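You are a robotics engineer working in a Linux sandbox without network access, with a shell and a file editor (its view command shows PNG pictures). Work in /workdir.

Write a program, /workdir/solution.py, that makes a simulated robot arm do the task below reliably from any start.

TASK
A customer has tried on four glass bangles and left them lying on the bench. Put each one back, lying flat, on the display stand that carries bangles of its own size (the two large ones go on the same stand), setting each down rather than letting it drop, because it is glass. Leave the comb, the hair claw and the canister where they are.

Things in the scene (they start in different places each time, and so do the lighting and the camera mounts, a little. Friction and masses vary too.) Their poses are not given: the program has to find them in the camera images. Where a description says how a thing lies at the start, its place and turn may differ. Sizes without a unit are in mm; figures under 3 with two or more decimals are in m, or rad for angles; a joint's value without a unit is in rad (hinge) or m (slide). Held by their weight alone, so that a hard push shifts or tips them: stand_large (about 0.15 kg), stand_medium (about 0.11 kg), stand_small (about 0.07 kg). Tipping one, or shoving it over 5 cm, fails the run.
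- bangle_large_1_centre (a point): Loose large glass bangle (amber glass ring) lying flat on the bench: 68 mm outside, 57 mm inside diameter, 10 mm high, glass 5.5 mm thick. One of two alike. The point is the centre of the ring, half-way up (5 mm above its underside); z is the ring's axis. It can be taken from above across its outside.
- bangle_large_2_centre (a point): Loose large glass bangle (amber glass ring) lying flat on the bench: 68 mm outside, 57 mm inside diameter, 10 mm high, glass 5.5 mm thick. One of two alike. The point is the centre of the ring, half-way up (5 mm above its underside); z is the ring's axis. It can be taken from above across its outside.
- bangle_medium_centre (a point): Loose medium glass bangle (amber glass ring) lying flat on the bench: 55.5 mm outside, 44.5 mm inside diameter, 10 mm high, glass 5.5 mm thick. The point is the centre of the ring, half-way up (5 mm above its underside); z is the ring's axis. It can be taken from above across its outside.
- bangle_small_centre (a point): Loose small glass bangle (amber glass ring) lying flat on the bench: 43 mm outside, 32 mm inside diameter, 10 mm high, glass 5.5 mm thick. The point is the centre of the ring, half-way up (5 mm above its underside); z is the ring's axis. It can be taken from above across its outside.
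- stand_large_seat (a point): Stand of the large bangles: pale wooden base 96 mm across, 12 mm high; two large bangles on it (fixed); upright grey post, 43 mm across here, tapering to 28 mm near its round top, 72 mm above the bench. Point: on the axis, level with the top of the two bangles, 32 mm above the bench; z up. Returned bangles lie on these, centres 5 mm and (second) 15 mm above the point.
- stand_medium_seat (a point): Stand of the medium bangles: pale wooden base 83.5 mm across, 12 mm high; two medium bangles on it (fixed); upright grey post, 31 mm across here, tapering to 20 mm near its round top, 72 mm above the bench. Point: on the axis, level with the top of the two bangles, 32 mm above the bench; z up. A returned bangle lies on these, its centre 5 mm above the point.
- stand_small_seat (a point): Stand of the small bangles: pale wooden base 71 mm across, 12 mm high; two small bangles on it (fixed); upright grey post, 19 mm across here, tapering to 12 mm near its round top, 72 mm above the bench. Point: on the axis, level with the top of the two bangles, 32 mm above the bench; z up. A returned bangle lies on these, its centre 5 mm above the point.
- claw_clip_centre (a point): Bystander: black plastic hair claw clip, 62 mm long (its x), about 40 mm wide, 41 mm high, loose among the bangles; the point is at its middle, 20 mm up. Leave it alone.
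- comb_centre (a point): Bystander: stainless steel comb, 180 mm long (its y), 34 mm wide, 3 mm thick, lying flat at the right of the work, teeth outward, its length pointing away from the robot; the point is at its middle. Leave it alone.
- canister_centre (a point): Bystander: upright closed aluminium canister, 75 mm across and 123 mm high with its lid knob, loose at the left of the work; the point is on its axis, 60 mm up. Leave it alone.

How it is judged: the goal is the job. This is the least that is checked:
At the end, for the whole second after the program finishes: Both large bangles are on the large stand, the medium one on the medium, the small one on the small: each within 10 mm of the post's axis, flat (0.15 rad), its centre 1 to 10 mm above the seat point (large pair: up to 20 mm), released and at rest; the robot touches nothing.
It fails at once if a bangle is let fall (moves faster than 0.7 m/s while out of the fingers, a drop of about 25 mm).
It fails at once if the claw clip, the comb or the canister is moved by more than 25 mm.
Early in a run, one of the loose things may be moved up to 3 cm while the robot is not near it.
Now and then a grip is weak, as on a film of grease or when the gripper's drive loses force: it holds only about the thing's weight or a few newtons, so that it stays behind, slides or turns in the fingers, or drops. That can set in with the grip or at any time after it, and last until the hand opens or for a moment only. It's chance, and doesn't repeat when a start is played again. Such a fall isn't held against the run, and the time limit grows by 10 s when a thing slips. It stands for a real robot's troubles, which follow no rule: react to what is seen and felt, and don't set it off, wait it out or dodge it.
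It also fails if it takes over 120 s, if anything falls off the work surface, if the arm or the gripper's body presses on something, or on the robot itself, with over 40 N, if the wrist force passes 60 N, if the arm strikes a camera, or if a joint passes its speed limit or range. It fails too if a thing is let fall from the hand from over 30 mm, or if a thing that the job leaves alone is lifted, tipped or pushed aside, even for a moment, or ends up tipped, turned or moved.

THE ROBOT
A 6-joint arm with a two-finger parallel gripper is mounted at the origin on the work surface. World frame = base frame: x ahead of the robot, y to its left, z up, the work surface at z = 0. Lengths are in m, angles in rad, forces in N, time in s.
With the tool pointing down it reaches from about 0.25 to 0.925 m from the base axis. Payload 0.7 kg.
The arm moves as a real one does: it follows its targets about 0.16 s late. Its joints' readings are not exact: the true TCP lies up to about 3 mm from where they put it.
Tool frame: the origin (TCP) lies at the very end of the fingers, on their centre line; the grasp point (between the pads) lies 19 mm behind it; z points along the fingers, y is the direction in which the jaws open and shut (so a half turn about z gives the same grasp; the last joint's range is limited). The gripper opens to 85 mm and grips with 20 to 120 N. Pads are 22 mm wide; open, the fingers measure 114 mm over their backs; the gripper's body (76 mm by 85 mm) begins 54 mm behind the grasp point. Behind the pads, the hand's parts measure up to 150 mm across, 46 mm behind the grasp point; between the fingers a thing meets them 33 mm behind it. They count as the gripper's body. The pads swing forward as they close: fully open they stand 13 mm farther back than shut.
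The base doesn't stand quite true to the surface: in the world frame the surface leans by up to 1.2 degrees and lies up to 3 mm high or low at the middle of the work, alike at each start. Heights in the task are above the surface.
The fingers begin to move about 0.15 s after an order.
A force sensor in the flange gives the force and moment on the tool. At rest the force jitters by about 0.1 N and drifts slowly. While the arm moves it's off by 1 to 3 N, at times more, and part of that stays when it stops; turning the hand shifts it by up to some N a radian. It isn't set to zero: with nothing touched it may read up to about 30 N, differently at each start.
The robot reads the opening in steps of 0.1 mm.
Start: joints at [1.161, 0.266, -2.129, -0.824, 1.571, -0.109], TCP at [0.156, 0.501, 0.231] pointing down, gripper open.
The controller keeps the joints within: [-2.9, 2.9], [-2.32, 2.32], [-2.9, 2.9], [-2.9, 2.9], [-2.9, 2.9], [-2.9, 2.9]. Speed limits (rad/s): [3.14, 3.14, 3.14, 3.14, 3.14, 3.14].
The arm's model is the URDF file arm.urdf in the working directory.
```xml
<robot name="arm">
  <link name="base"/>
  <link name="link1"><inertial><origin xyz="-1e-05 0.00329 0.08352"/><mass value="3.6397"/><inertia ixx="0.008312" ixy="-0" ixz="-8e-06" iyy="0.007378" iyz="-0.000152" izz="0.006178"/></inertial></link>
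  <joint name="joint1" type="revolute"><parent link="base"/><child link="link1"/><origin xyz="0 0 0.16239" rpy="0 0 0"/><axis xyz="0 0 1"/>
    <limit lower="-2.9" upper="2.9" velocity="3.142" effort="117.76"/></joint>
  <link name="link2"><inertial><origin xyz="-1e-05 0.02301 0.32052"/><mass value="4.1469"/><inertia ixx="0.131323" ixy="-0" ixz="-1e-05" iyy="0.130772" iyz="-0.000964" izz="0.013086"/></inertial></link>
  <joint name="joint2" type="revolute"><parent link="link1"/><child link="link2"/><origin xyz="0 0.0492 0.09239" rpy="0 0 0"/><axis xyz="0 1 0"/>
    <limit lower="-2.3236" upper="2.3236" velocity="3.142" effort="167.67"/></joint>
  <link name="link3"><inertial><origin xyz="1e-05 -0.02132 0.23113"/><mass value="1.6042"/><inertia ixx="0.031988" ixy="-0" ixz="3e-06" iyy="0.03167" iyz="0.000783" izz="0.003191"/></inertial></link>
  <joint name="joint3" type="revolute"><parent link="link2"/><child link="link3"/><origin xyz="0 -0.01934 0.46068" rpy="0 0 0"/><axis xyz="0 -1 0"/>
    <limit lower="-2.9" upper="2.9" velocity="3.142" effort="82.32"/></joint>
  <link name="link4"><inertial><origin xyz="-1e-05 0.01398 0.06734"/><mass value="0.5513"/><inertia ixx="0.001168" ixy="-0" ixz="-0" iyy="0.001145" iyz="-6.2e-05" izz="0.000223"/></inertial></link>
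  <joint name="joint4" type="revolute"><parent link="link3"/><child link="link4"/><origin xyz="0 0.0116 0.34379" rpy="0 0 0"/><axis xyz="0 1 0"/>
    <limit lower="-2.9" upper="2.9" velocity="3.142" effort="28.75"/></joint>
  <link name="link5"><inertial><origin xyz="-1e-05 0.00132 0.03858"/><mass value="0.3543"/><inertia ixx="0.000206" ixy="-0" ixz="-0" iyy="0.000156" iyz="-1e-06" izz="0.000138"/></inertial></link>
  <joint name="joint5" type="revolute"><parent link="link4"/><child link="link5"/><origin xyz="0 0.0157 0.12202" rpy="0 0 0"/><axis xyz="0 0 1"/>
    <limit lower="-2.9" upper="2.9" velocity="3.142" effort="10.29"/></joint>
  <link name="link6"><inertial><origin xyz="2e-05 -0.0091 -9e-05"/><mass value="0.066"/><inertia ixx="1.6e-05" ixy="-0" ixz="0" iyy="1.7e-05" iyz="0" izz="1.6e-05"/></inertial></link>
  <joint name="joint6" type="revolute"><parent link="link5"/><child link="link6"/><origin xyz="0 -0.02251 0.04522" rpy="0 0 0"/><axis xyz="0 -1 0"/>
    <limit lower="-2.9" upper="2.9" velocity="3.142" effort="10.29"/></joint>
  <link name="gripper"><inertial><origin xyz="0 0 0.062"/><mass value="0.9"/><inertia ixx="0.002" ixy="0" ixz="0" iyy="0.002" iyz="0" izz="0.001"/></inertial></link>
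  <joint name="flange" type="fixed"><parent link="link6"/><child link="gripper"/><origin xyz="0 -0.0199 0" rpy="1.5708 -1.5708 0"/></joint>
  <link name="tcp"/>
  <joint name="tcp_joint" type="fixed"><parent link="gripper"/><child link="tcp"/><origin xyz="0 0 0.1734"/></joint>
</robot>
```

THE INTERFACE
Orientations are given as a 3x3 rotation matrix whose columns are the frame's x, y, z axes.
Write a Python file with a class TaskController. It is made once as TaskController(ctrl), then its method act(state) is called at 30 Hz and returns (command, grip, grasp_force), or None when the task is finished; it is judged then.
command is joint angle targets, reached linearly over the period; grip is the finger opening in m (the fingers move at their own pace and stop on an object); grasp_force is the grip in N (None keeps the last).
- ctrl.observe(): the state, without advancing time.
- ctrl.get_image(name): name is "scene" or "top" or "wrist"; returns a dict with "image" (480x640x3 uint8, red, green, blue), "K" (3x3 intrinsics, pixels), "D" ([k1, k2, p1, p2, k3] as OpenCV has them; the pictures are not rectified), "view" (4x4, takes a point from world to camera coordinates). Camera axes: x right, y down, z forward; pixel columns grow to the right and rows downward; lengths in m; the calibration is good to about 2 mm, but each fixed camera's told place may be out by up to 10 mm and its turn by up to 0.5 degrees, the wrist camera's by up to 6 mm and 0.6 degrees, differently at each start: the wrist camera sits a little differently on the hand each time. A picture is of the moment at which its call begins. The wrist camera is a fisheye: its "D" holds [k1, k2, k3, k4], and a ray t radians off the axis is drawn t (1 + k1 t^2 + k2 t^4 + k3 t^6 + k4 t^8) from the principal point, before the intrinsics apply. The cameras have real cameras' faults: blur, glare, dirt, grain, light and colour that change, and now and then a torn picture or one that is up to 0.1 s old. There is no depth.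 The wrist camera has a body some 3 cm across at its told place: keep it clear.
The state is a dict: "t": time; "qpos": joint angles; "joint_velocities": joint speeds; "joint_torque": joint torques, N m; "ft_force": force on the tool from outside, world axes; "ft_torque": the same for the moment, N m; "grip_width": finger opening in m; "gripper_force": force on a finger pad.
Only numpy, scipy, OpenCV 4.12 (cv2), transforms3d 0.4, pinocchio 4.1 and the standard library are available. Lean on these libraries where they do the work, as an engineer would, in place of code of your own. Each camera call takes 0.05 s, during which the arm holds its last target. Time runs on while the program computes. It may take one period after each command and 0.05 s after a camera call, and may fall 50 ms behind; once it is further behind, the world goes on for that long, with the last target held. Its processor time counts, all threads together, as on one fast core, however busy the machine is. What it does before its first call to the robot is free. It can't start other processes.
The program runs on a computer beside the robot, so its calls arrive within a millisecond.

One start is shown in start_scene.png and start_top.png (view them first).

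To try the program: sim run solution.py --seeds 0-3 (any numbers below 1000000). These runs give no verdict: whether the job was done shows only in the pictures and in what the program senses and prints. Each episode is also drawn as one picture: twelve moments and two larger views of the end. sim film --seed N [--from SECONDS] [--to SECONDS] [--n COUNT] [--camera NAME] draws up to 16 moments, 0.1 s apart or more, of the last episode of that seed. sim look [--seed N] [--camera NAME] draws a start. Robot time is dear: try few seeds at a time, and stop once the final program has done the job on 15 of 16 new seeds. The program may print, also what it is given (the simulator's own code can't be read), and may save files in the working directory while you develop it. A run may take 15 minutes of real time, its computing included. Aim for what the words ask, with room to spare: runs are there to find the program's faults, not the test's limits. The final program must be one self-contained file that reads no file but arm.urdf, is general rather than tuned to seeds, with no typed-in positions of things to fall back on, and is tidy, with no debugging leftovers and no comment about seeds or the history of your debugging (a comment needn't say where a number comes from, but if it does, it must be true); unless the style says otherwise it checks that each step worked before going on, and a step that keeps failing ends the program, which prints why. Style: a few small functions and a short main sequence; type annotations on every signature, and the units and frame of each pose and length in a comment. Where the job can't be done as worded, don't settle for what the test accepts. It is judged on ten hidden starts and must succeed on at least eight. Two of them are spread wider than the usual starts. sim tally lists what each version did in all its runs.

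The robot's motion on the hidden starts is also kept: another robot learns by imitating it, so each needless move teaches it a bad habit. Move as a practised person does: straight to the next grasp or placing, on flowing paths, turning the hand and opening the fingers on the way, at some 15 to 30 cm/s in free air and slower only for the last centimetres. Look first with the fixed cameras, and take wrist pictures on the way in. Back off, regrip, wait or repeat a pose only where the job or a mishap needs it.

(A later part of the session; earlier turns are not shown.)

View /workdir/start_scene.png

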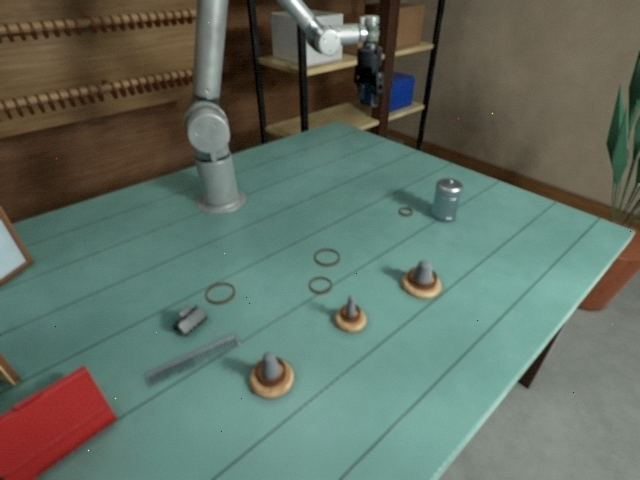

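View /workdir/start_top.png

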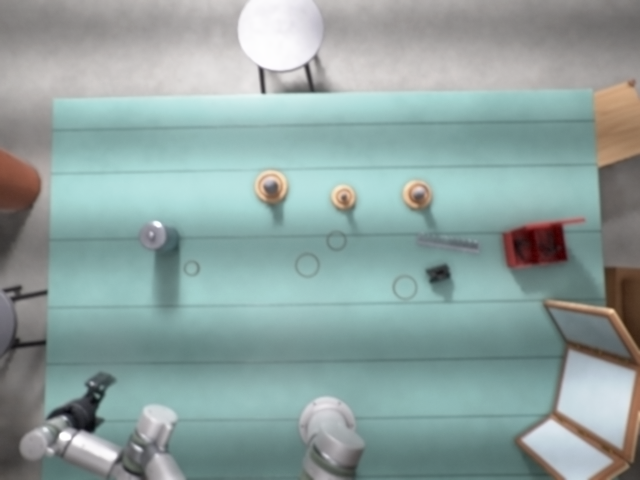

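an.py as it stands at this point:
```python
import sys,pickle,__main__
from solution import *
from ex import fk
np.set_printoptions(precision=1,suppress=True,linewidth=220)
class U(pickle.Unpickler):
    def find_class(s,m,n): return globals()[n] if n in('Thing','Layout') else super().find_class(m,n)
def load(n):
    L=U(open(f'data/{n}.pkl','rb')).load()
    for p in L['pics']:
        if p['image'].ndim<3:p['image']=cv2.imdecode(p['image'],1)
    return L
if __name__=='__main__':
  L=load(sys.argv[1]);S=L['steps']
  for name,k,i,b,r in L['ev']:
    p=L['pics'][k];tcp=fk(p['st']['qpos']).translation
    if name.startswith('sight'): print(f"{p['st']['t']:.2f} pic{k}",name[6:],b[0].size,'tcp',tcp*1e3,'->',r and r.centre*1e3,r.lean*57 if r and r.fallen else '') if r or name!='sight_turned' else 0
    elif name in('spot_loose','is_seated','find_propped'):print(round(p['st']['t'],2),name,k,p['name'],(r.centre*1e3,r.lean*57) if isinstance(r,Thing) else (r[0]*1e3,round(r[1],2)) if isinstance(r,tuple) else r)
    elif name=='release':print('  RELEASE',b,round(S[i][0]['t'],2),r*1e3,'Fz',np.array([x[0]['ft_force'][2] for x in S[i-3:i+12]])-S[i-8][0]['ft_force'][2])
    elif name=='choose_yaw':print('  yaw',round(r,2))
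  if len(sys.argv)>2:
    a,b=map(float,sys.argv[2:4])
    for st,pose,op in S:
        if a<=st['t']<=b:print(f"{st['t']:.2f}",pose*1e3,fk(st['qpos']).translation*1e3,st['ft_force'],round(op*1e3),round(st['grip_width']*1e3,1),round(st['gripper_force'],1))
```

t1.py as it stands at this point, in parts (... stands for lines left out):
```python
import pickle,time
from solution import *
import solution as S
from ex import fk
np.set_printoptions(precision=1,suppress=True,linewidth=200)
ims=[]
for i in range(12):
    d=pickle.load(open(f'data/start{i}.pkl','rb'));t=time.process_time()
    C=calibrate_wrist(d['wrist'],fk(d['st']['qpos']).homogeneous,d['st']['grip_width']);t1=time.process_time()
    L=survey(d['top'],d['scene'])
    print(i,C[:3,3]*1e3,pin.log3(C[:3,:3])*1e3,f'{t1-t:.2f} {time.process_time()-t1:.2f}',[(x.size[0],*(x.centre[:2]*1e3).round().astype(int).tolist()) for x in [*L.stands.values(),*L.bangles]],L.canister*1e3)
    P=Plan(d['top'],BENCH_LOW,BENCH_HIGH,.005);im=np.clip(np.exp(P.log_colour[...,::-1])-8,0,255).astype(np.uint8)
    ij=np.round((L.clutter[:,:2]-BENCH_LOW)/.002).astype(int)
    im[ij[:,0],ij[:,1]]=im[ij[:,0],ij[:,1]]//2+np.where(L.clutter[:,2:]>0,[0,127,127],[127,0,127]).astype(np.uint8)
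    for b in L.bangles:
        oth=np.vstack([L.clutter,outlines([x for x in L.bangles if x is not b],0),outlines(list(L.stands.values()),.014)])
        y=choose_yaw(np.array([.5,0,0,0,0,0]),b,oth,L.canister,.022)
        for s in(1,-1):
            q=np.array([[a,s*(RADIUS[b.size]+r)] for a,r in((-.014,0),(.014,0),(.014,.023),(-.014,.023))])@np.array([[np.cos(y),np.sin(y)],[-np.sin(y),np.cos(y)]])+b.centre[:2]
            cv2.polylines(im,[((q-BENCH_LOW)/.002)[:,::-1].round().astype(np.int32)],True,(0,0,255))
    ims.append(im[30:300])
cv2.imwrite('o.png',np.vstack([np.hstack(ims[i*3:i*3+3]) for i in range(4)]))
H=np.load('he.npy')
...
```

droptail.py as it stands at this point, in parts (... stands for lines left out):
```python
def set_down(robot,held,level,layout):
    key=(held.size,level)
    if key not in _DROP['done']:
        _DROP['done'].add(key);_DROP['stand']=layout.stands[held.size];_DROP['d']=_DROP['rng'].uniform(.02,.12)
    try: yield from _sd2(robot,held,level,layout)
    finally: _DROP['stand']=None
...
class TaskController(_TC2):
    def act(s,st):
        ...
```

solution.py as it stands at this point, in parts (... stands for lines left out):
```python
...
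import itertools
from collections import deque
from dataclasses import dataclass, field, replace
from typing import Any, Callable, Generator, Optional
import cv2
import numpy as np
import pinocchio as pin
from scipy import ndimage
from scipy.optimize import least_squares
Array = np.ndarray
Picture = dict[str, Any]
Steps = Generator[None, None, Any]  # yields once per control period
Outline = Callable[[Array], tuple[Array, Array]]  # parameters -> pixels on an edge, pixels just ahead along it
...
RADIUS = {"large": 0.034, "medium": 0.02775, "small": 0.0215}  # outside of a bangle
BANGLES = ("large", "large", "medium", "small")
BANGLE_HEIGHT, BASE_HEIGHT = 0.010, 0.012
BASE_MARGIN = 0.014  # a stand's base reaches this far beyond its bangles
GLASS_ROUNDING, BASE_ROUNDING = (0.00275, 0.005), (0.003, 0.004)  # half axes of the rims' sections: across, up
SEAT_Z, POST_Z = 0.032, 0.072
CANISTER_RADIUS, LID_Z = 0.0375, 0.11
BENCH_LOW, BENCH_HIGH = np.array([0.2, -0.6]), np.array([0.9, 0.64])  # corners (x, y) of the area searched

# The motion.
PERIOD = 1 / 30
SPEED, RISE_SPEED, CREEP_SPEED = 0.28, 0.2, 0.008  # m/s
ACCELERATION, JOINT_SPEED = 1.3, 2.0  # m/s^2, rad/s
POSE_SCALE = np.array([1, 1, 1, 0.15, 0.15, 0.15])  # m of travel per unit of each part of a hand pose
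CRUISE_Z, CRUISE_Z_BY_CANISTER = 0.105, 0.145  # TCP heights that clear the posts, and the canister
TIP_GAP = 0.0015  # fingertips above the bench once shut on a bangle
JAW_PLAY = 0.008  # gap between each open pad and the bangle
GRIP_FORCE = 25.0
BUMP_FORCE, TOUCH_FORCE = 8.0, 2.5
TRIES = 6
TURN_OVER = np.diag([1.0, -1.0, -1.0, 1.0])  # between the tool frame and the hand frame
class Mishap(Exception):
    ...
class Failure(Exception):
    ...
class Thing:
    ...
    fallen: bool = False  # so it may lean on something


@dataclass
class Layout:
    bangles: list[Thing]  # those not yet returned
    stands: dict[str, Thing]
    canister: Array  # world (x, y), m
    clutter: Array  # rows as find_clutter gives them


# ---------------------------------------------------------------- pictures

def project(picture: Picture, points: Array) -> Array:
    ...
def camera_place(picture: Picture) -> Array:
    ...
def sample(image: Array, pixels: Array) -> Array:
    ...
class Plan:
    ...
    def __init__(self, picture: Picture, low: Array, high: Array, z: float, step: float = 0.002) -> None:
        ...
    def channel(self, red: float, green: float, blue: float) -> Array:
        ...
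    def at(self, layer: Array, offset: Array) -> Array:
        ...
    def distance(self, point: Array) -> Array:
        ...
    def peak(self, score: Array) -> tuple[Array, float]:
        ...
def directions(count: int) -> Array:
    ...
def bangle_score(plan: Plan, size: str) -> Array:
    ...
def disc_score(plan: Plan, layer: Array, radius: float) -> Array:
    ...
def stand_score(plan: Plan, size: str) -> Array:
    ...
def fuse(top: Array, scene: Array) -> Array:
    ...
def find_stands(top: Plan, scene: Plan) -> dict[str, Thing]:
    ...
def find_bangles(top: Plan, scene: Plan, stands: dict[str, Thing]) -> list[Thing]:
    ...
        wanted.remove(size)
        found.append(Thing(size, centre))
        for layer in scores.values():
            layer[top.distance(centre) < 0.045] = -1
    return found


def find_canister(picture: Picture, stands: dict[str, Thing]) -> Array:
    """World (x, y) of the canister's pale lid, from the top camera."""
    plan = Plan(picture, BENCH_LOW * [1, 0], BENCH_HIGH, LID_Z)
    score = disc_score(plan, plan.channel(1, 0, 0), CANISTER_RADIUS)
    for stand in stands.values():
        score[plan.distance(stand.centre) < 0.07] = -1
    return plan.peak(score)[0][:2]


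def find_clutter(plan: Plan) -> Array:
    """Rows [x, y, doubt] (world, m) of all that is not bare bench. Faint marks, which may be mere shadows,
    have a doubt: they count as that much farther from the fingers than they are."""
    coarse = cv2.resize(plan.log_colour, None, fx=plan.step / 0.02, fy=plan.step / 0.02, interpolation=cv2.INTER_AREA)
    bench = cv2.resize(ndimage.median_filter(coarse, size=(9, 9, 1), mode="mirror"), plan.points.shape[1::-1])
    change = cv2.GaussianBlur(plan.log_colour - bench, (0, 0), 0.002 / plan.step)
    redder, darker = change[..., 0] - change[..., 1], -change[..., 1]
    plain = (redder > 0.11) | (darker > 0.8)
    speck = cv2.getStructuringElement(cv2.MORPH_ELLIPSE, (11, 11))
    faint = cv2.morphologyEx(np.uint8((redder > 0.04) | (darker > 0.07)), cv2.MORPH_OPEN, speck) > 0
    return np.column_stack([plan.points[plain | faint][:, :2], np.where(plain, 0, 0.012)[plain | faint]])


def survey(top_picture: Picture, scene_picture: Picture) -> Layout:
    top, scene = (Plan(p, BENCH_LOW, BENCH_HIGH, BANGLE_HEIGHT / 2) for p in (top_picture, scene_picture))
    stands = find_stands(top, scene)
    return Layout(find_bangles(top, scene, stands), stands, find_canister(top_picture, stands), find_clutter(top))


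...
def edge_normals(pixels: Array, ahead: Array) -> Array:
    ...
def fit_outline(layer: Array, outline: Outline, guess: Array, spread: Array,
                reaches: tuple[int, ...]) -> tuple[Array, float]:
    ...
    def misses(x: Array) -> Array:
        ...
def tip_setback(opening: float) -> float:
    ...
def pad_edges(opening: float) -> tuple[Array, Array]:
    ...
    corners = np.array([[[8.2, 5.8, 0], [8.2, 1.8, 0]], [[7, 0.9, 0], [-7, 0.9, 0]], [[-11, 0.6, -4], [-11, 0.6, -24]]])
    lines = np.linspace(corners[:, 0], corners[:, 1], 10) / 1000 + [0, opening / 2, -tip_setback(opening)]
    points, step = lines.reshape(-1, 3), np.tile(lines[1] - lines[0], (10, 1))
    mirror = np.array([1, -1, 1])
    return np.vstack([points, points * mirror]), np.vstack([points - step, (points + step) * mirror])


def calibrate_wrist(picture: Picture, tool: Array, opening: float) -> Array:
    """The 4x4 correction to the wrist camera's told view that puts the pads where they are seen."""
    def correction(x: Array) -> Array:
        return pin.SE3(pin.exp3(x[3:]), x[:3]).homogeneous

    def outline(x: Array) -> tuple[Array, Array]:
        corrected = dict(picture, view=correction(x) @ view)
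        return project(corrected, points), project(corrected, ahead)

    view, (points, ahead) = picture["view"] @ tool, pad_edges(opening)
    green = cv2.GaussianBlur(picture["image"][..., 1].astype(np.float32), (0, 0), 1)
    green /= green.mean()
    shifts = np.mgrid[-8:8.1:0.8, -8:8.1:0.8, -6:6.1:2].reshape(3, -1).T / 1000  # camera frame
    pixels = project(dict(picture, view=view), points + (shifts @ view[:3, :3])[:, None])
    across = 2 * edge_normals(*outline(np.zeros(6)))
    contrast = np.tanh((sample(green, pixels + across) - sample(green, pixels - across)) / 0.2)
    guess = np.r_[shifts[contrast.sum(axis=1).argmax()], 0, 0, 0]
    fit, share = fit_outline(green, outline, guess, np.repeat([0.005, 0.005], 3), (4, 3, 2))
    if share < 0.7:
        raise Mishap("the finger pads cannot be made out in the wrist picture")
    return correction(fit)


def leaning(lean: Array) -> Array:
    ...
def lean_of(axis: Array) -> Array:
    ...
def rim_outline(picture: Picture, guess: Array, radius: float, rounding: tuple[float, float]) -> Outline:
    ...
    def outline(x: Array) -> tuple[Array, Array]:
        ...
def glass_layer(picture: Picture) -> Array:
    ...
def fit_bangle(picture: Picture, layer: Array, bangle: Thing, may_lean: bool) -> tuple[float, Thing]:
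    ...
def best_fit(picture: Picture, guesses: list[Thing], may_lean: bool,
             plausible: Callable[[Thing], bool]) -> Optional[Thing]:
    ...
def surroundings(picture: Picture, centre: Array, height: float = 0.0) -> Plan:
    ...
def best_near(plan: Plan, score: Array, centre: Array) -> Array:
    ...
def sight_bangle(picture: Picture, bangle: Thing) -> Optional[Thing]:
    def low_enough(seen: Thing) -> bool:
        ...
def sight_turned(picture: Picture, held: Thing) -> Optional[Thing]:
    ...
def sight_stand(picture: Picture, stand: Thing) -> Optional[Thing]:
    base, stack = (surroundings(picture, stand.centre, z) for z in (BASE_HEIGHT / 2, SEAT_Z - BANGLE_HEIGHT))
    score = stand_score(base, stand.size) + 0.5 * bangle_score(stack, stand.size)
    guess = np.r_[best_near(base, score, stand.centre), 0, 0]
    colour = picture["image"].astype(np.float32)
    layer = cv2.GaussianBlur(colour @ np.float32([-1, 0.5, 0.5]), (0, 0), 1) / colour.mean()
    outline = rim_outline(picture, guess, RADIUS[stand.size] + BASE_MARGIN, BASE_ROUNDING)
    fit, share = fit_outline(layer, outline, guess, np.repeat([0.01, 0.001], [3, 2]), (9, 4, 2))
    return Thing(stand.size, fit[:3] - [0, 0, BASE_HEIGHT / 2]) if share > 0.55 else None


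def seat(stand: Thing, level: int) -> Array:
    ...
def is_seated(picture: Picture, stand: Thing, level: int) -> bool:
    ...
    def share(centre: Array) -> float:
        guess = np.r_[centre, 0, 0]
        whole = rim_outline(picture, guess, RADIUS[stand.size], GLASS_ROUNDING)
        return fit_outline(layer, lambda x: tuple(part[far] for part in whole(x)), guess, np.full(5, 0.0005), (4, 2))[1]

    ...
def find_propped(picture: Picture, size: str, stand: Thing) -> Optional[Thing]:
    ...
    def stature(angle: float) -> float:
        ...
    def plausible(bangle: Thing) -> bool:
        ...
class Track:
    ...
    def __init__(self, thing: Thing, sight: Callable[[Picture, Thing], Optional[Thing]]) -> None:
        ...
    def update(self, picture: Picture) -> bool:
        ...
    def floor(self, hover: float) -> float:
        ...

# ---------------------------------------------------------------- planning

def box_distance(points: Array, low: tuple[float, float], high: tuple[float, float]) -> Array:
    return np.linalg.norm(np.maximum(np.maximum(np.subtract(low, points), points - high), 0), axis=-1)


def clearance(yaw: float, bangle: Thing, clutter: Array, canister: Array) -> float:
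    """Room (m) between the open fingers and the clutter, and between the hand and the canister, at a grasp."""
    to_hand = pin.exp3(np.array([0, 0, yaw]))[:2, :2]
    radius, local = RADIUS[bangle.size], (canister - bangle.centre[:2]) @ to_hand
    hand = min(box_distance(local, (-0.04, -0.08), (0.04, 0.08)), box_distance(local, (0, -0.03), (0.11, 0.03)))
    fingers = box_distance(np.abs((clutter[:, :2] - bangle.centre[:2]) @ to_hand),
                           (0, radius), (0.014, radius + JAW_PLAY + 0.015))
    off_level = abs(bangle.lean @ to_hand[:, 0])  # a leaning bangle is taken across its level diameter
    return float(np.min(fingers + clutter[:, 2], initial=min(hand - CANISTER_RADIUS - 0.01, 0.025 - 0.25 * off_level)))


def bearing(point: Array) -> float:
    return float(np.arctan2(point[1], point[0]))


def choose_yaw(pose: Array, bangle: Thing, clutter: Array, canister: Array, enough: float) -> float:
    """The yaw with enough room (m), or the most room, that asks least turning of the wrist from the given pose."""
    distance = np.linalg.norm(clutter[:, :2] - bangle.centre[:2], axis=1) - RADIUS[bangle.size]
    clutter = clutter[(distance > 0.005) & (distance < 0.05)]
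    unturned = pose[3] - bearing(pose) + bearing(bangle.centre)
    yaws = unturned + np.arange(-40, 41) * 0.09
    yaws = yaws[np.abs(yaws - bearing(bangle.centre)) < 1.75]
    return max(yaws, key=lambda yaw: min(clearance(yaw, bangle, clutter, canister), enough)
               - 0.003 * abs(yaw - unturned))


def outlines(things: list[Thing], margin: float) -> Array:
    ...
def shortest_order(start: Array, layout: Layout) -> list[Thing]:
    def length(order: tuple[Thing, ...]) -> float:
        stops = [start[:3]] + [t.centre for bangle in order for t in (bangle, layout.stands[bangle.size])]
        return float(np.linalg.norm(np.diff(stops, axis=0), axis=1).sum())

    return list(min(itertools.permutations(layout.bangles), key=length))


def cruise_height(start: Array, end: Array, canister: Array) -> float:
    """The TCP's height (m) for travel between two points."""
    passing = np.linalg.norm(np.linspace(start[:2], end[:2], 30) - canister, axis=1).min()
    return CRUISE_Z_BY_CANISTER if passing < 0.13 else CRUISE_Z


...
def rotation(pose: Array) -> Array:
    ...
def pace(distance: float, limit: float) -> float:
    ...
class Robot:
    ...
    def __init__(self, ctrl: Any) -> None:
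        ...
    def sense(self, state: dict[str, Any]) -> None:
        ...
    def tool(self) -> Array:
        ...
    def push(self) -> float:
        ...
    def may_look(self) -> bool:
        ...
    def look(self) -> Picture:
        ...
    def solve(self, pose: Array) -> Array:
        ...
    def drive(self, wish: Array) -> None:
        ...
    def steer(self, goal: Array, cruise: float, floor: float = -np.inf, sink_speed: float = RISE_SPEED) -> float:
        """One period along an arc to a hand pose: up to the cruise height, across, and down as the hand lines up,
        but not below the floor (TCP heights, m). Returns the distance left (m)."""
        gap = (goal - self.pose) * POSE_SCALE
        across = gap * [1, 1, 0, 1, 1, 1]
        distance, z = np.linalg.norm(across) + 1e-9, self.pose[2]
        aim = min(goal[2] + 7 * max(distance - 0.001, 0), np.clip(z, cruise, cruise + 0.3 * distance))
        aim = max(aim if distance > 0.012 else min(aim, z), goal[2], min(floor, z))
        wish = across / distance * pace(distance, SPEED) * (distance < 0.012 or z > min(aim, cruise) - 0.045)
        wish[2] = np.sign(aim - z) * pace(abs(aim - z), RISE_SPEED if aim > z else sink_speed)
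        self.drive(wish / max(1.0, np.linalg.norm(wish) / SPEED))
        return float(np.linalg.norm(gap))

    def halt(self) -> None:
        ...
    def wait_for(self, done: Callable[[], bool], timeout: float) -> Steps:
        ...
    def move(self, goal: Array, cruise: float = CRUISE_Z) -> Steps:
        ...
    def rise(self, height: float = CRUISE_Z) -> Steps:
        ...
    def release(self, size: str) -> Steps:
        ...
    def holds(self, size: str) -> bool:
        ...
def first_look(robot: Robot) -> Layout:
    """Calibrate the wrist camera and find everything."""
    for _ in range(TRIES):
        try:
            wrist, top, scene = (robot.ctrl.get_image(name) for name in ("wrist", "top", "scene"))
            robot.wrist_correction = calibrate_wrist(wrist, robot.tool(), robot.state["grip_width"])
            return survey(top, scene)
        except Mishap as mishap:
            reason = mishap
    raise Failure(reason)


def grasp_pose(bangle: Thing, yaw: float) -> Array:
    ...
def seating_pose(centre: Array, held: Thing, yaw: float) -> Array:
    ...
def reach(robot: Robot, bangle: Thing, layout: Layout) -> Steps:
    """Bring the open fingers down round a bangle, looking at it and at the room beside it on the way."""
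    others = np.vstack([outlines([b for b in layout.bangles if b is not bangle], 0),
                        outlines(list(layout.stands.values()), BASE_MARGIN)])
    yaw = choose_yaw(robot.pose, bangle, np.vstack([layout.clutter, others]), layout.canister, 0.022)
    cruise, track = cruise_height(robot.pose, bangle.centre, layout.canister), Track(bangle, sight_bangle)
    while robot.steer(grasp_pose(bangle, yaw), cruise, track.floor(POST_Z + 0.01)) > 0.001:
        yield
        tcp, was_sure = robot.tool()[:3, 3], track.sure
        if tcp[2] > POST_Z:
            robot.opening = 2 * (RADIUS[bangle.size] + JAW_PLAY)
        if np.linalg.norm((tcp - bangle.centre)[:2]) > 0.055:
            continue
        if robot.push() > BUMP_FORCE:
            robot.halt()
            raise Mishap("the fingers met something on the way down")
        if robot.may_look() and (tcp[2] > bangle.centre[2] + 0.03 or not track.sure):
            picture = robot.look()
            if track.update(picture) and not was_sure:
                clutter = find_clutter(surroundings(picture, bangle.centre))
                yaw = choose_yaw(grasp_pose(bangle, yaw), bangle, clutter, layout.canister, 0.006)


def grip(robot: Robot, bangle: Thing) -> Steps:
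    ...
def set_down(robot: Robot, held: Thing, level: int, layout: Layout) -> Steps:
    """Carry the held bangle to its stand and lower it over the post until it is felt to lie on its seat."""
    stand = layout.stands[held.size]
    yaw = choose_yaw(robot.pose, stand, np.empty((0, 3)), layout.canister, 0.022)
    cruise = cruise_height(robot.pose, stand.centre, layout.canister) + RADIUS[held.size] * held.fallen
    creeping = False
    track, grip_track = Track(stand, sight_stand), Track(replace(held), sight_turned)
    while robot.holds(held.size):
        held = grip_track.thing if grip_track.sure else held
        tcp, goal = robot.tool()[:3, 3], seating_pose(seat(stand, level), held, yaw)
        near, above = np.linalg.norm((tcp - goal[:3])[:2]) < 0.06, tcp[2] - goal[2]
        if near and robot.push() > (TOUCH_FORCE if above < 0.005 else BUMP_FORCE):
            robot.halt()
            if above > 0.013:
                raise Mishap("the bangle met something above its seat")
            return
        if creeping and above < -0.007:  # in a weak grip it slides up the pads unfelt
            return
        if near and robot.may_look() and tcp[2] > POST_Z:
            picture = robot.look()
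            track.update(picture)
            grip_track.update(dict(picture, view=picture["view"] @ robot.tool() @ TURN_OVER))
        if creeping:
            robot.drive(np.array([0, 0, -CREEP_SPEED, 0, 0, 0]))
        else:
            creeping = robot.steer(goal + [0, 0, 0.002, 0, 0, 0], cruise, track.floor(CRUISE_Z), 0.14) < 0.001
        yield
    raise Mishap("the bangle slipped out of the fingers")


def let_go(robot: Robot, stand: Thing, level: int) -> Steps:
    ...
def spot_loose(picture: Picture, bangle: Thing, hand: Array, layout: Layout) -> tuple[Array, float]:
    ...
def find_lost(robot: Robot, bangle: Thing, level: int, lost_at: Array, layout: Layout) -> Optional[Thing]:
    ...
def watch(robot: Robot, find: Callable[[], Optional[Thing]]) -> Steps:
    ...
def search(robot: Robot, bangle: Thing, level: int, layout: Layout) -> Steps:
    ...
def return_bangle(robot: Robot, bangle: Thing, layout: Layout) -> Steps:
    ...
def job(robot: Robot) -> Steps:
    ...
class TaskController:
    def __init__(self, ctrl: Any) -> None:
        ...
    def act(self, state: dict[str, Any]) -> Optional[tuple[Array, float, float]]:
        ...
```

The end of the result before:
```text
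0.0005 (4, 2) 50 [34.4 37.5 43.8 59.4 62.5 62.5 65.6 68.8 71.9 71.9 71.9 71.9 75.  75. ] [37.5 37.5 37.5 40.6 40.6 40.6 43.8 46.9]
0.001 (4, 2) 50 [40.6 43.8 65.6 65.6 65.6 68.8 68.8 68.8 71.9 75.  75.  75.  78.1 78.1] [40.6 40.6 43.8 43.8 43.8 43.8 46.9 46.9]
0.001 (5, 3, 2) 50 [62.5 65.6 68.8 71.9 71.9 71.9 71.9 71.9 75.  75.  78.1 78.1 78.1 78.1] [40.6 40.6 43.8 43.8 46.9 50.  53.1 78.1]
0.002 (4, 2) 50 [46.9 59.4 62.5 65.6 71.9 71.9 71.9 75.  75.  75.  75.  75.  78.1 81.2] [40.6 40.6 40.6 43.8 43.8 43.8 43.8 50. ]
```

```bash
cd /workdir; python3 - <<'E'
s=open('solution.py').read()
def rep(a,b,n=1):
    global s
    assert s.count(a)==n,(a,s.count(a))
    s=s.replace(a,b)
def span(a,b,new):
    global s
    i=s.index(a);j=s.index(b,i) if b else len(s);s=s[:i]+new+s[j:]
rep("""        return fit_outline(layer, lambda x: tuple(part[far] for part in whole(x)), guess, np.full(5, 0.0005), (4, 2))[1]
""","""        spread = np.repeat([0.002, 0.0005], [3, 2])
        return fit_outline(layer, lambda x: tuple(part[far] for part in whole(x)), guess, spread, (4, 2))[1]
""")
rep("""                raise Mishap("the bangle met something above its seat")
""","""                raise Mishap("the bangle met something above its seat")
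            stand.centre[2] += np.clip(above, -0.003, 0.003)
""")
rep("    return Thing(stand.size, fit[:3] - [0, 0, BASE_HEIGHT / 2]) if share > 0.55 else None","""    foot = fit[:3] - [0, 0, BASE_HEIGHT / 2]
    return Thing(stand.size, foot) if share > 0.55 and abs(foot[2]) < 0.016 else None""")
span("def find_canister","def find_clutter",'''def find_tall(picture: Picture, top: Plan, stands: dict[str, Thing]) -> Array:
    """World (x, y) points, in m, of what the hand's body could hit: the canister's pale lid and the red box."""
    lids = Plan(picture, BENCH_LOW * [1, 0], BENCH_HIGH, LID_Z)
    score = disc_score(lids, lids.channel(1, 0, 0), CANISTER_RADIUS)
    red = top.channel(1, -1, 0) > 0.5
    for stand in stands.values():
        score[lids.distance(stand.centre) < 0.07] = -1
        red[top.distance(stand.centre) < 0.07] = False
    return np.vstack([lids.peak(score)[0][:2] + CANISTER_RADIUS * directions(24), top.points[::4, ::4, :2][red[::4, ::4]]])


''')
rep("find_canister(top_picture, stands)","find_tall(top_picture, top, stands)")
rep("    canister: Array  # world (x, y), m","    tall: Array  # world (x, y) points of tall things, m")
rep("layout.canister","layout.tall",s.count("layout.canister"))
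span("def clearance","    fingers = box_distance",'''def clearance(yaw: float, bangle: Thing, clutter: Array, tall: Array) -> float:
    """Room (m) at a grasp: from the open fingers to the clutter, and from hand and camera to tall things."""
    to_hand = pin.exp3(np.array([0, 0, yaw]))[:2, :2]
    radius, local = RADIUS[bangle.size], (tall - bangle.centre[:2]) @ to_hand
    body = np.min([box_distance(local, (-0.04, -0.08), (0.04, 0.08)), box_distance(local, (0, -0.03), (0.11, 0.03))])
''')
rep("initial=min(hand - CANISTER_RADIUS - 0.01, 0.025 - 0.25 * off_level)","initial=min(body - 0.01, 0.025 - 0.25 * off_level)")
rep("clutter: Array, canister: Array, enough","clutter: Array, tall: Array, enough")
rep("clearance(yaw, bangle, clutter, canister)","clearance(yaw, bangle, clutter, tall)")
span("def cruise_height","# ------",'''def cruise_height(start: Array, end: Array, tall: Array) -> float:
    """The TCP's height (m) for travel between two points."""
    passing = np.linalg.norm(np.linspace(start[:2], end[:2], 30)[:, None] - tall, axis=2).min()
    return CRUISE_Z_BY_TALL if passing < 0.095 else CRUISE_Z


''')
rep("CRUISE_Z, CRUISE_Z_BY_CANISTER = 0.105, 0.145  # TCP heights that clear the posts, and the canister","CRUISE_Z, CRUISE_Z_BY_TALL = 0.105, 0.145  # TCP heights that clear the posts, and the canister\nKEEP_OUT = 0.36  # paths skirt the base axis by this much, where the elbow would fold up")
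rep("""        self.drive(wish / max(1.0, np.linalg.norm(wish) / SPEED))
""","""        outward = self.pose[:2] / np.linalg.norm(self.pose[:2])
        room = np.linalg.norm(self.pose[:2]) - min(KEEP_OUT, np.linalg.norm(goal[:2]) - 0.01)
        wish[:2] += outward * max(-wish[:2] @ outward - pace(max(room, 0), SPEED), 0)
        self.drive(wish / max(1.0, np.linalg.norm(wish) / SPEED))
""")
open('solution.py','w').write(s)
t=open('t1.py').read()
t=t[:t.index("H=np.load")].replace(",L.canister*1e3)",",len(L.tall))").replace("L.canister","L.tall").replace("    for b in L.bangles:","    for u in L.tall:cv2.circle(im,tuple(((u-BENCH_LOW)/.002)[::-1].astype(int).tolist()),1,(255,255,255),-1)\n    for b in L.bangles:").replace("np.array([.5,0,0,0,0,0])","np.array([.5,0,0,0,0,0.])")
open('t1.py','w').write(t)
E
OMP_NUM_THREADS=1 python3 t1.py | cut -c1-60; cat solution.py devtail.py droptail.py | sed 's/uniform(.02,.12)/uniform(.045,.075)/' > drop.py; sim run drop.py --seeds 14-17 | tee run2.txt | grep -v 'drawn\|slipped'
```

View /workdir/o.png

```text
0 [-0.3  0.5 -0.1] [ 0.2 -1.3 -0.8] 0.19 1.24 [('l', 708, -6
1 [0.1 4.4 4.7] [0.3 2.2 6.2] 0.10 1.33 [('m', 538, -242), (
2 [-4.8  2.7  2.2] [-0.2 -0.2 -2.6] 0.07 1.50 [('m', 580, -1
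3 [1.4 3.8 1.4] [-0.2 -1.9 -4. ] 0.14 1.34 [('s', 706, -2), 
4 [ 1.2  1.5 -1.7] [-0.  -0.5 -1.3] 0.09 1.02 [('m', 592, -1
5 [-2.4  0.7  1.1] [ 0.4 -0.  -3.1] 0.07 0.84 [('s', 666, -2
6 [ 0.7 -4.7  3.7] [0.3 2.  5.6] 0.06 0.91 [('s', 640, -264)
7 [-0.5 -2.2  6.6] [ 0.5 -1.  -3.6] 0.10 0.80 [('s', 672, 6)
8 [1.7 0.7 1.1] [0.7 1.1 1.4] 0.07 0.92 [('m', 576, 310), ('
9 [-2.9  2.   1.8] [0.2 2.1 6.3] 0.07 0.81 [('s', 542, 102),
10 [0.9 4.2 5.5] [-0.3  2.8  4.9] 0.10 0.90 [('l', 542, -336
11 [-4.5  2.8  6.3] [ 0.3 -0.8 -3.8] 0.06 0.78 [('m', 584, -
seed 14: ran (40.02 s, 2.17 s of it while the program computed)
  peaks (forces smoothed over 0.04 s; joint_speed as a share of its limit): {'wrist_N': 12.72, 'joint_speed': 0.28}
  printed:
    5.6 DROP medium 0.074
    16.2 DROP large 0.049
    21.4 DROP small 0.060
    31.7 DROP large 0.066
    38.6 s: all bangles are back
    LOG r22899708
seed 15: ran (32.51 s, 2.96 s of it while the program computed)
  peaks (forces smoothed over 0.04 s; joint_speed as a share of its limit): {'wrist_N': 7.08, 'joint_speed': 0.31}
  printed:
    4.6 DROP large 0.065
    10.6 DROP medium 0.061
    14.8 DROP large 0.064
    24.4 DROP small 0.058
    31.2 s: all bangles are back
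    LOG r22897019
seed 16: ran (37.15 s, 2.35 s of it while the program computed)
  peaks (forces smoothed over 0.04 s; joint_speed as a share of its limit): {'wrist_N': 6.62, 'joint_speed': 0.37}
  printed:
    4.9 DROP large 0.069
    18.3 DROP small 0.073
    28.1 DROP large 0.050
    35.8 s: all bangles are back
    LOG r22901108
seed 17: ran (42.11 s, 1.72 s of it while the program computed)
  peaks (forces smoothed over 0.04 s; joint_speed as a share of its limit): {'wrist_N': 8.1, 'joint_speed': 0.42}
  printed:
    13.7 DROP large 0.073
    24.5 DROP small 0.053
    33.9 DROP medium 0.060
    40.6 s: all bangles are back
    LOG r22904457
4 run
```

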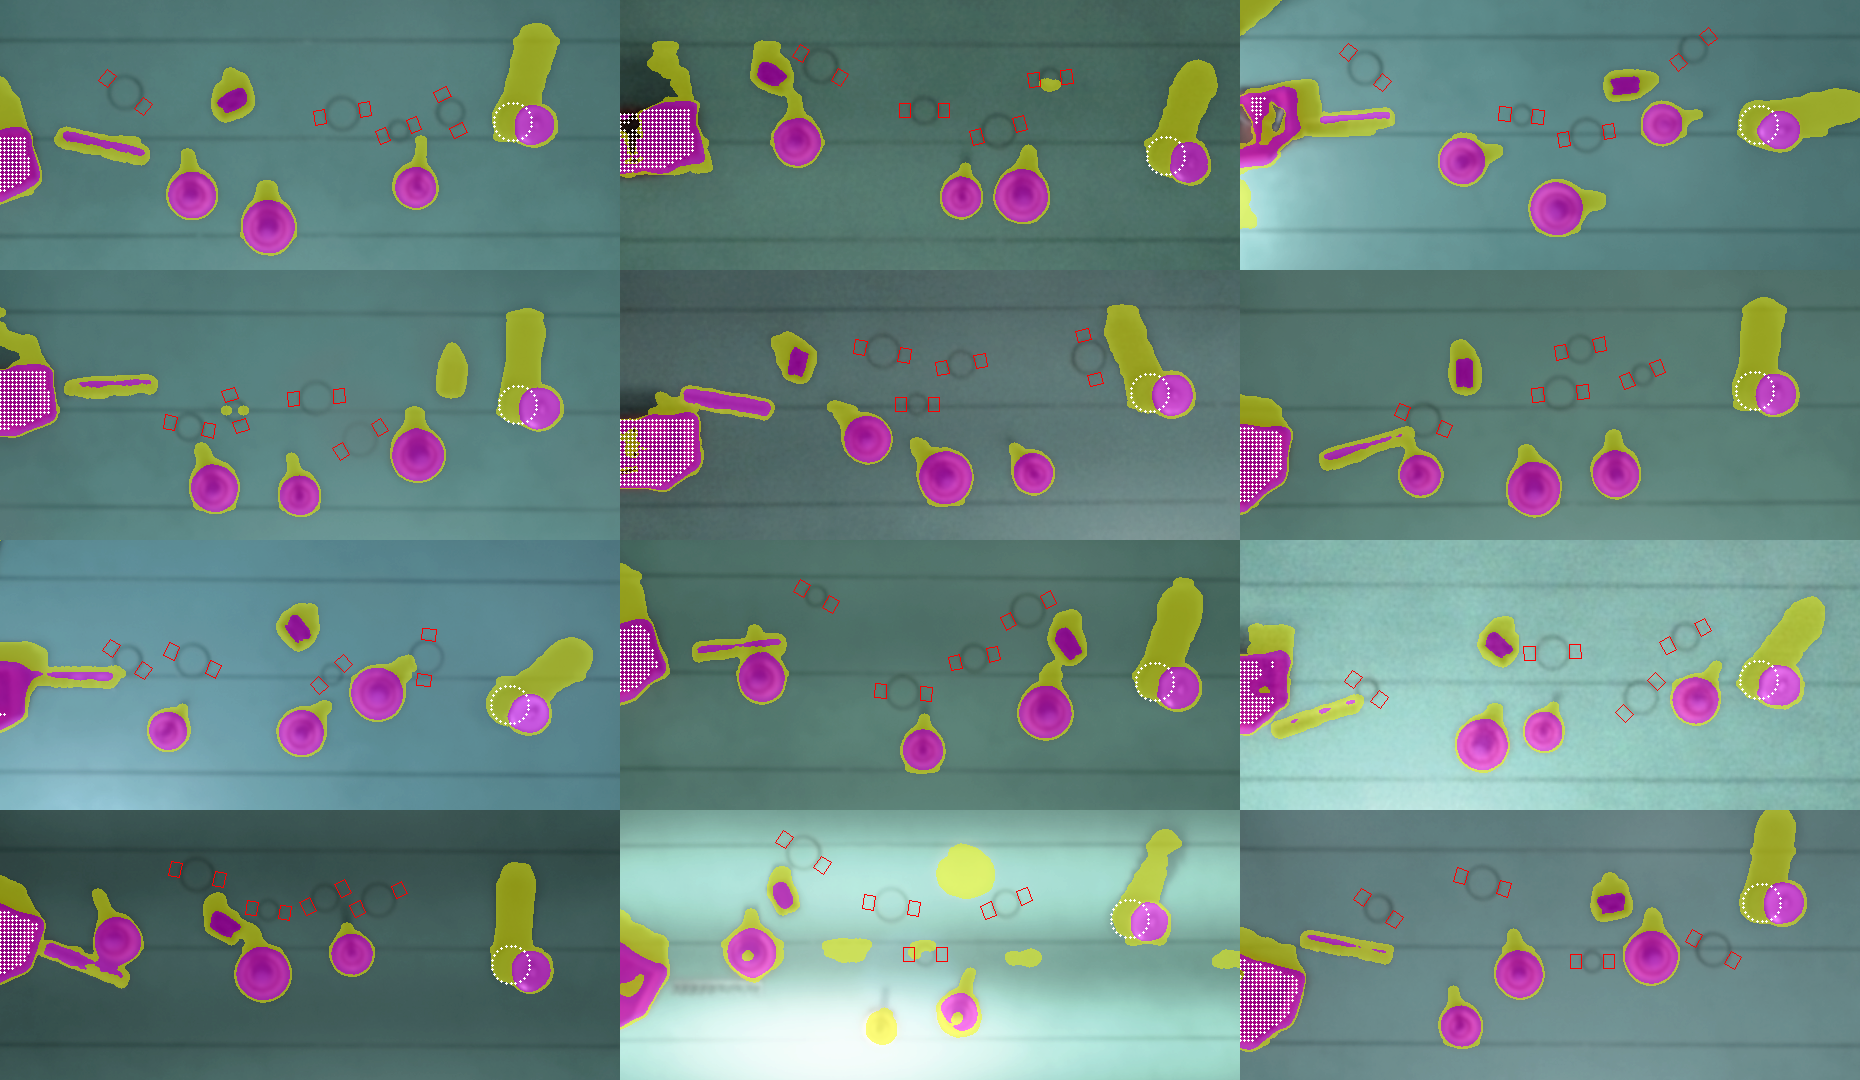

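```bash
cd /workdir; sed -i 's/red = top.channel(1, -1, 0) > 0.5/red = top.channel(1, -1, 0) > 0.3/' solution.py; grep -i 'seed.*ran\|slipped\|DROP' run2.txt | head -50 | cut -c1-70 | grep -v DROP; for r in $(grep -o 'r[0-9]\{5,\}' run2.txt); do echo $r; python3 an.py $r | grep 'is_seated\|RELEASE\|propped.*array\|turned' | cut -c1-110; done; cat > ends.py <<'E'
import sys,cv2,numpy as np
ims=[cv2.imread(f)[675:] for f in sys.argv[1:]]
ims=[np.hstack([i[100:330,170:430],cv2.resize(i[50:280,680:1120],None,fx=1,fy=1)]) for i in ims]
while len(ims)%2:ims.append(ims[0]*0)
cv2.imwrite('o.png',cv2.resize(np.vstack([np.hstack(ims[i:i+2]) for i in range(0,len(ims),2)]),None,fx=1.3,fy=1.3,interpolation=cv2.INTER_CUBIC))
E
python3 ends.py $(grep -o '/workdir/pics/.*png' run2.txt); sim tally | tail -3
```

View /workdir/o.png

```text
seed 14: ran (40.02 s, 2.17 s of it while the program computed)
    5.9 s, medium bangle: the bangle slipped out of the fingers
    16.5 s, large bangle: the bangle slipped out of the fingers
    21.6 s, small bangle: the bangle slipped out of the fingers
    31.9 s, large bangle: the bangle slipped out of the fingers
seed 15: ran (32.51 s, 2.96 s of it while the program computed)
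    4.9 s, large bangle: the bangle slipped out of the fingers
    10.8 s, medium bangle: the bangle slipped out of the fingers
    15.0 s, large bangle: the bangle slipped out of the fingers
    24.7 s, small bangle: the bangle slipped out of the fingers
seed 16: ran (37.15 s, 2.35 s of it while the program computed)
    5.1 s, large bangle: the bangle slipped out of the fingers
    8.8 s, medium bangle: the bangle slipped out of the fingers
    18.5 s, small bangle: the bangle slipped out of the fingers
    28.3 s, large bangle: the bangle slipped out of the fingers
seed 17: ran (42.11 s, 1.72 s of it while the program computed)
    3.8 s, large bangle: the bangle slipped out of the fingers
    13.9 s, large bangle: the bangle slipped out of the fingers
    24.8 s, small bangle: the bangle slipped out of the fingers
    34.1 s, medium bangle: the bangle slipped out of the fingers
r22899708
6.06 find_propped 10 wrist (array([ 492. , -202.9,   34. ]), array([-35. ,   6.6]))
  RELEASE medium 10.79 [ 514.1 -259.1   34.9] Fz [-0.6 -0.6 -0.8  6.3  6.2  6.7  6.5  6.3 -0.7  0.7 -0.3 -0.2 
11.03 is_seated 24 wrist True
16.96 is_seated 32 wrist True
17.41 is_seated 33 wrist True
21.81 is_seated 42 wrist False
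  RELEASE small 27.15 [ 522.8 -123.8   37.6] Fz [-0.4 -0.2  4.6 12.3 13.5 13.6 12.9 12.8  3.9  0.3 -0.2 -0.1  
27.38 is_seated 58 wrist True
32.1 find_propped 65 wrist (array([601. , 170.6,  42.7]), array([ 39. , -20.7]))
32.3 is_seated 66 wrist False
  RELEASE large 37.57 [626.9 209.   38.1] Fz [ 0.   0.1  0.5  2.7  3.   3.7  3.5  3.5 -0.1  0.8 -0.   0.6  0.7
37.8 is_seated 82 wrist True
r22897019
5.03 is_seated 11 wrist False
5.58 is_seated 14 wrist True
6.53 is_seated 15 wrist True
11.0 is_seated 23 wrist True
11.31 is_seated 24 wrist True
15.2 is_seated 31 wrist True
  RELEASE large 20.72 [516.   54.7  41.3] Fz [ 0.5  0.5  0.4  3.1  5.6  6.   5.9  5.4  0.3  1.4  1.1  1.   0.5
20.95 is_seated 46 wrist True
24.92 is_seated 54 wrist False
  RELEASE small 30.19 [638.4 265.8  33.3] Fz [-0.7 -0.3  0.2  4.8  4.5  5.3  5.   4.9  0.2  0.6 -0.  -0.1  0.5
30.43 is_seated 70 wrist True
r22901108
5.28 is_seated 9 wrist False
5.87 is_seated 12 wrist True
6.06 is_seated 13 wrist True
  RELEASE medium 14.37 [710.9 -36.   28.7] Fz [ 0.2 -0.2 -0.   2.7  3.   4.   3.9  3.6  0.   0.7 -0.1  0.3  0.
14.6 is_seated 32 wrist True
  RELEASE small 23.39 [ 647.  -235.1   34.8] Fz [ 0.6 -0.   0.1  7.   6.6  6.3  5.8  6.1  0.2  1.4  0.1  1.   
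23.62 is_seated 54 wrist True
28.43 find_propped 62 wrist (array([536.8, 145.1,  60.9]), array([52.9, -5.6]))
28.69 is_seated 63 wrist False
  RELEASE large 34.77 [537.3 162.8  38.6] Fz [0.5 0.6 3.  4.  5.6 6.  5.8 5.5 0.5 1.5 0.7 1.  0.8 1.  0.1]
35.0 is_seated 81 wrist True
r22904457
  RELEASE large 10.05 [ 514.4 -208.4   31. ] Fz [ 0.5  0.5  0.6  3.7  4.2  5.2  5.2  5.2  0.8  1.2  1.   0.9  
10.28 is_seated 22 wrist True
14.13 find_propped 29 wrist (array([ 473.1, -255.3,   43.1]), array([42.8,  0.4]))
14.52 is_seated 30 wrist False
  RELEASE large 20.42 [ 513.7 -207.3   40.9] Fz [ 0.2  0.4  0.7  4.   4.5  5.6  4.9  4.9 -0.   1.4  0.5  0.3  
20.65 is_seated 48 wrist True
24.88 is_seated 56 wrist True
  RELEASE small 30.2 [610.7  47.6  32. ] Fz [1.5 2.4 3.  3.5 4.1 4.5 4.7 4.7 1.9 1.  0.6 1.2 0.4 0.9 0.1]
30.43 is_seated 76 wrist True
34.33 find_propped 84 wrist (array([605.7, 181.8,  21.5]), array([ 21.3, -30.3]))
  RELEASE medium 39.6 [638.4 211.4  29.2] Fz [0.1 0.3 0.2 3.  3.6 4.  3.8 3.4 0.5 1.5 0.4 0.9 0.6 0.9 0.4]
39.83 is_seated 100 wrist True
version 8, drop.py: 4 runs, on seeds 11-14; peak wrist force 8 N, highest fall 73 mm, largest shift of a thing to be left alone 20 mm
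version 9, drop.py: 4 runs, on seeds 14-17; peak wrist force 13 N, highest fall 45 mm, largest shift of a thing to be left alone 3 mm
The program as it stands hasn't run.
```

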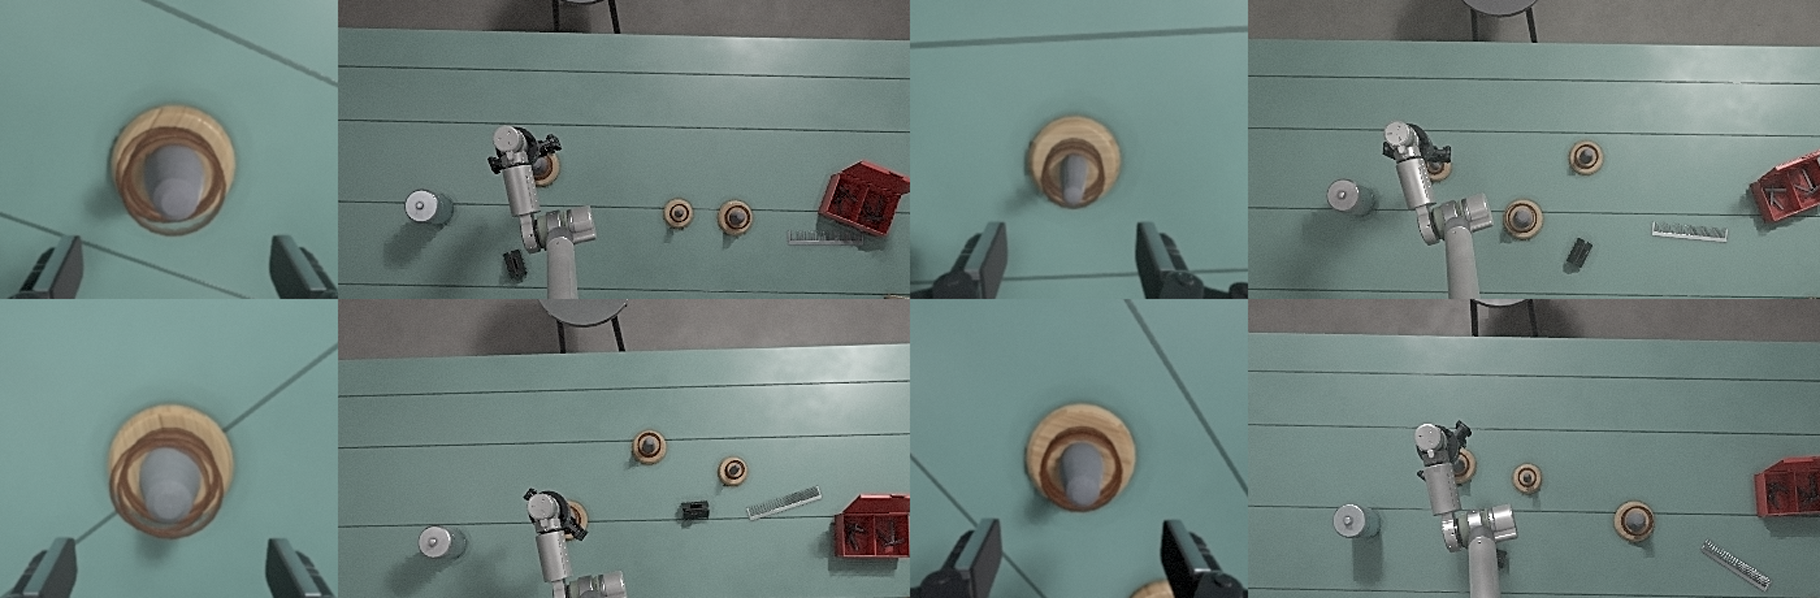

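```bash
cd /workdir; sim tally | tail -5; python3 an.py r22899708 | grep -v 'yaw' | sed -n '1,32p;48,72p' | cut -c1-120; ls -t pics | head -12; python3 - <<'E'
import cv2,numpy as np,glob
from an import *
fs=sorted(glob.glob('pics/film_*_1[1-4].png'));print(fs)
L=load('r22899708');print([e[4][:3,3]*1e3 for e in L['ev'] if e[0]=='calibrate_wrist'])
E
```

```text
version 6, dev.py: 8 runs, on seeds 3-10; peak wrist force 8 N, highest fall 24 mm, largest shift of a thing to be left alone 0 mm
version 7, drop.py: 2 runs, on seeds 11-12; peak wrist force 7 N, highest fall 56 mm, largest shift of a thing to be left alone 30 mm
version 8, drop.py: 4 runs, on seeds 11-14; peak wrist force 8 N, highest fall 73 mm, largest shift of a thing to be left alone 20 mm
version 9, drop.py: 4 runs, on seeds 14-17; peak wrist force 13 N, highest fall 45 mm, largest shift of a thing to be left alone 3 mm
The program as it stands hasn't run.
2.81 pic3 bangle medium tcp [394.5  21.4 134.3] -> [419.4 -31.4   9.2] 
2.99 pic4 bangle medium tcp [406.   -2.2 123. ] -> [419.6 -31.2   9.4] 
3.17 pic5 bangle medium tcp [413.9 -17.7 114.5] -> [419.6 -31.2   9.1] 
3.36 pic6 bangle medium tcp [419.7 -27.   95.3] -> [419.7 -31.2   9.5] 
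3.54 pic7 bangle medium tcp [423.4 -30.9  69.4] -> [419.7 -31.4   9.2] 
3.73 pic8 bangle medium tcp [423.5 -31.7  43.1] -> [419.7 -31.5   9.2] 
5.71 pic9 stand medium tcp [ 490.9 -198.7  106.3] -> [ 515.  -259.7    2.1] 
6.06 spot_loose 10 wrist (array([ 470., -366.,    5.]), 0.25)
6.06 pic10 stand medium tcp [ 507.4 -239.7  105.5] -> [ 514.7 -259.5    0.8] 
6.06 find_propped 10 wrist (array([ 492. , -202.9,   34. ]), array([-35. ,   6.6]))
6.38 spot_loose 11 wrist (array([ 472., -178.,    5.]), 0.82)
6.56 spot_loose 12 wrist (array([ 472., -178.,    5.]), 0.76)
6.94 pic13 bangle medium tcp [ 494.9 -223.9  101.9] -> [ 473.8 -178.9    9.4] [-0. -0.]
7.12 pic14 bangle medium tcp [ 483.8 -202.3  102.9] -> [ 473.6 -178.7    9.9] [-0. -0.]
7.31 pic15 bangle medium tcp [ 478.9 -188.8  101.2] -> [ 473.6 -178.5   10.5] [-0. -0.]
7.49 pic16 bangle medium tcp [ 476.5 -182.5   81.7] -> [ 473.6 -178.5   10.6] [0. 0.]
7.67 pic17 bangle medium tcp [ 475.5 -180.6   55.2] -> [ 473.3 -178.6    9.9] [0. 0.]
9.32 pic18 stand medium tcp [ 493.1 -209.5  121.5] -> [ 515.1 -259.8    2. ] 
9.51 pic19 stand medium tcp [ 504.4 -232.9  131. ] -> [ 514.8 -259.5    0.4] 
9.69 pic20 stand medium tcp [ 510.6 -248.4  130.7] -> [ 514.7 -259.3   -0.1] 
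9.88 pic21 stand medium tcp [ 512.5 -255.7  113.8] -> [ 514.7 -259.3    0.7] 
10.06 pic22 stand medium tcp [ 514.9 -259.1   96.1] -> [ 514.8 -259.4    0.9] 
10.24 pic23 stand medium tcp [ 515.8 -260.    78. ] -> [ 514.6 -259.4    0.5] 
  RELEASE medium 10.79 [ 514.1 -259.1   34.9] Fz [-0.6 -0.6 -0.8  6.3  6.2  6.7  6.5  6.3 -0.7  0.7 -0.3 -0.2  0.2  0.6 
11.03 is_seated 24 wrist True
11.91 pic25 bangle large tcp [ 451.4 -333.4  102.7] -> [ 420.3 -374.3    9. ] 
12.09 pic26 bangle large tcp [ 434.9 -352.6  103.7] -> [ 420.5 -374.4    9.2] 
12.28 pic27 bangle large tcp [ 425.8 -364.2  103. ] -> [ 420.6 -374.4    9.4] 
12.46 pic28 bangle large tcp [ 423.2 -373.    85.1] -> [ 420.7 -374.5    9.8] 
12.64 pic29 bangle large tcp [ 421.7 -374.7   58.1] -> [ 420.5 -374.6    9.5] 
16.16 pic30 stand large tcp [606.5 158.7 107. ] -> [626.2 208.8  -2.8] 
16.34 pic31 stand large tcp [614.8 185.1 106.4] -> [625.9 208.4  -2.8] 
21.52 pic41 stand small tcp [514.1 -88.  105.9] -> [ 521.5 -123.2   -0.1] 
21.81 spot_loose 42 wrist (array([498., -84.,   5.]), 0.48)
21.81 pic42 stand small tcp [ 518.6 -111.   105.2] -> [ 521.7 -123.1   -0.4] 
21.81 find_propped 42 wrist None
21.81 is_seated 42 wrist False
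22.22 spot_loose 43 scene (array([540.,  24.,   5.]), 0.95)
22.27 spot_loose 44 top (array([544.,  26.,   5.]), 0.59)
22.35 spot_loose 45 wrist (array([544.,  18.,   5.]), 0.94)
22.53 spot_loose 46 wrist (array([544.,  18.,   5.]), 0.93)
23.15 pic47 bangle small tcp [534.5 -35.1 105. ] -> [547.1  16.7  10.1] [-0. -0.]
23.33 pic48 bangle small tcp [539.6  -8.9 105. ] -> [547.   17.1  10. ] [-0. -0.]
23.52 pic49 bangle small tcp [543.6   6.  101.6] -> [546.9  17.4   9.8] [-0.  0.]
23.70 pic50 bangle small tcp [546.9  13.9  82.5] -> [546.7  17.4   9. ] [0. 0.]
23.88 pic51 bangle small tcp [549.4  16.1  57. ] -> [546.5  17.3   8.1] [0. 0.]
25.70 pic52 stand small tcp [532.2 -66.9 123.3] -> [ 521.4 -123.5   -0.3] 
25.88 pic53 stand small tcp [527.2 -94.1 124.6] -> [ 521.5 -123.5   -0.9] 
26.07 pic54 stand small tcp [ 524.1 -110.8  125.3] -> [ 521.6 -123.4   -0.6] 
26.25 pic55 stand small tcp [ 523.4 -120.   114.7] -> [ 521.7 -123.4   -0.5] 
26.45 pic56 stand small tcp [ 522.2 -122.6   95.8] -> [ 521.7 -123.5   -0.8] 
26.63 pic57 stand small tcp [ 522.6 -123.3   80.2] -> [ 521.6 -123.5   -0.7] 
  RELEASE small 27.15 [ 522.8 -123.8   37.6] Fz [-0.4 -0.2  4.6 12.3 13.5 13.6 12.9 12.8  3.9  0.3 -0.2 -0.1  0.6 -0.3 -
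27.38 is_seated 58 wrist True
28.17 pic59 bangle large tcp [ 451.9 -143.8  101. ] -> [ 405.7 -163.3    8.6] 
28.35 pic60 bangle large tcp [ 427.3 -151.5  103.3] -> [ 405.6 -163.5    9. ] 
28.53 pic61 bangle large tcp [ 415.5 -158.8  103.3] -> [ 405.7 -163.5    9.4] 
film_41_17.png
film_41_16.png
film_41_15.png
film_41_14.png
film_37_14.png
film_37_13.png
film_37_12.png
film_37_11.png
film_33_12.png
film_33_11.png
part_0_10.png
film_31_10.png
['pics/film_33_11.png', 'pics/film_33_12.png', 'pics/film_37_11.png', 'pics/film_37_12.png', 'pics/film_37_13.png', 'pics/film_37_14.png', 'pics/film_41_14.png']
[array([0.9, 3. , 2.3])]
```

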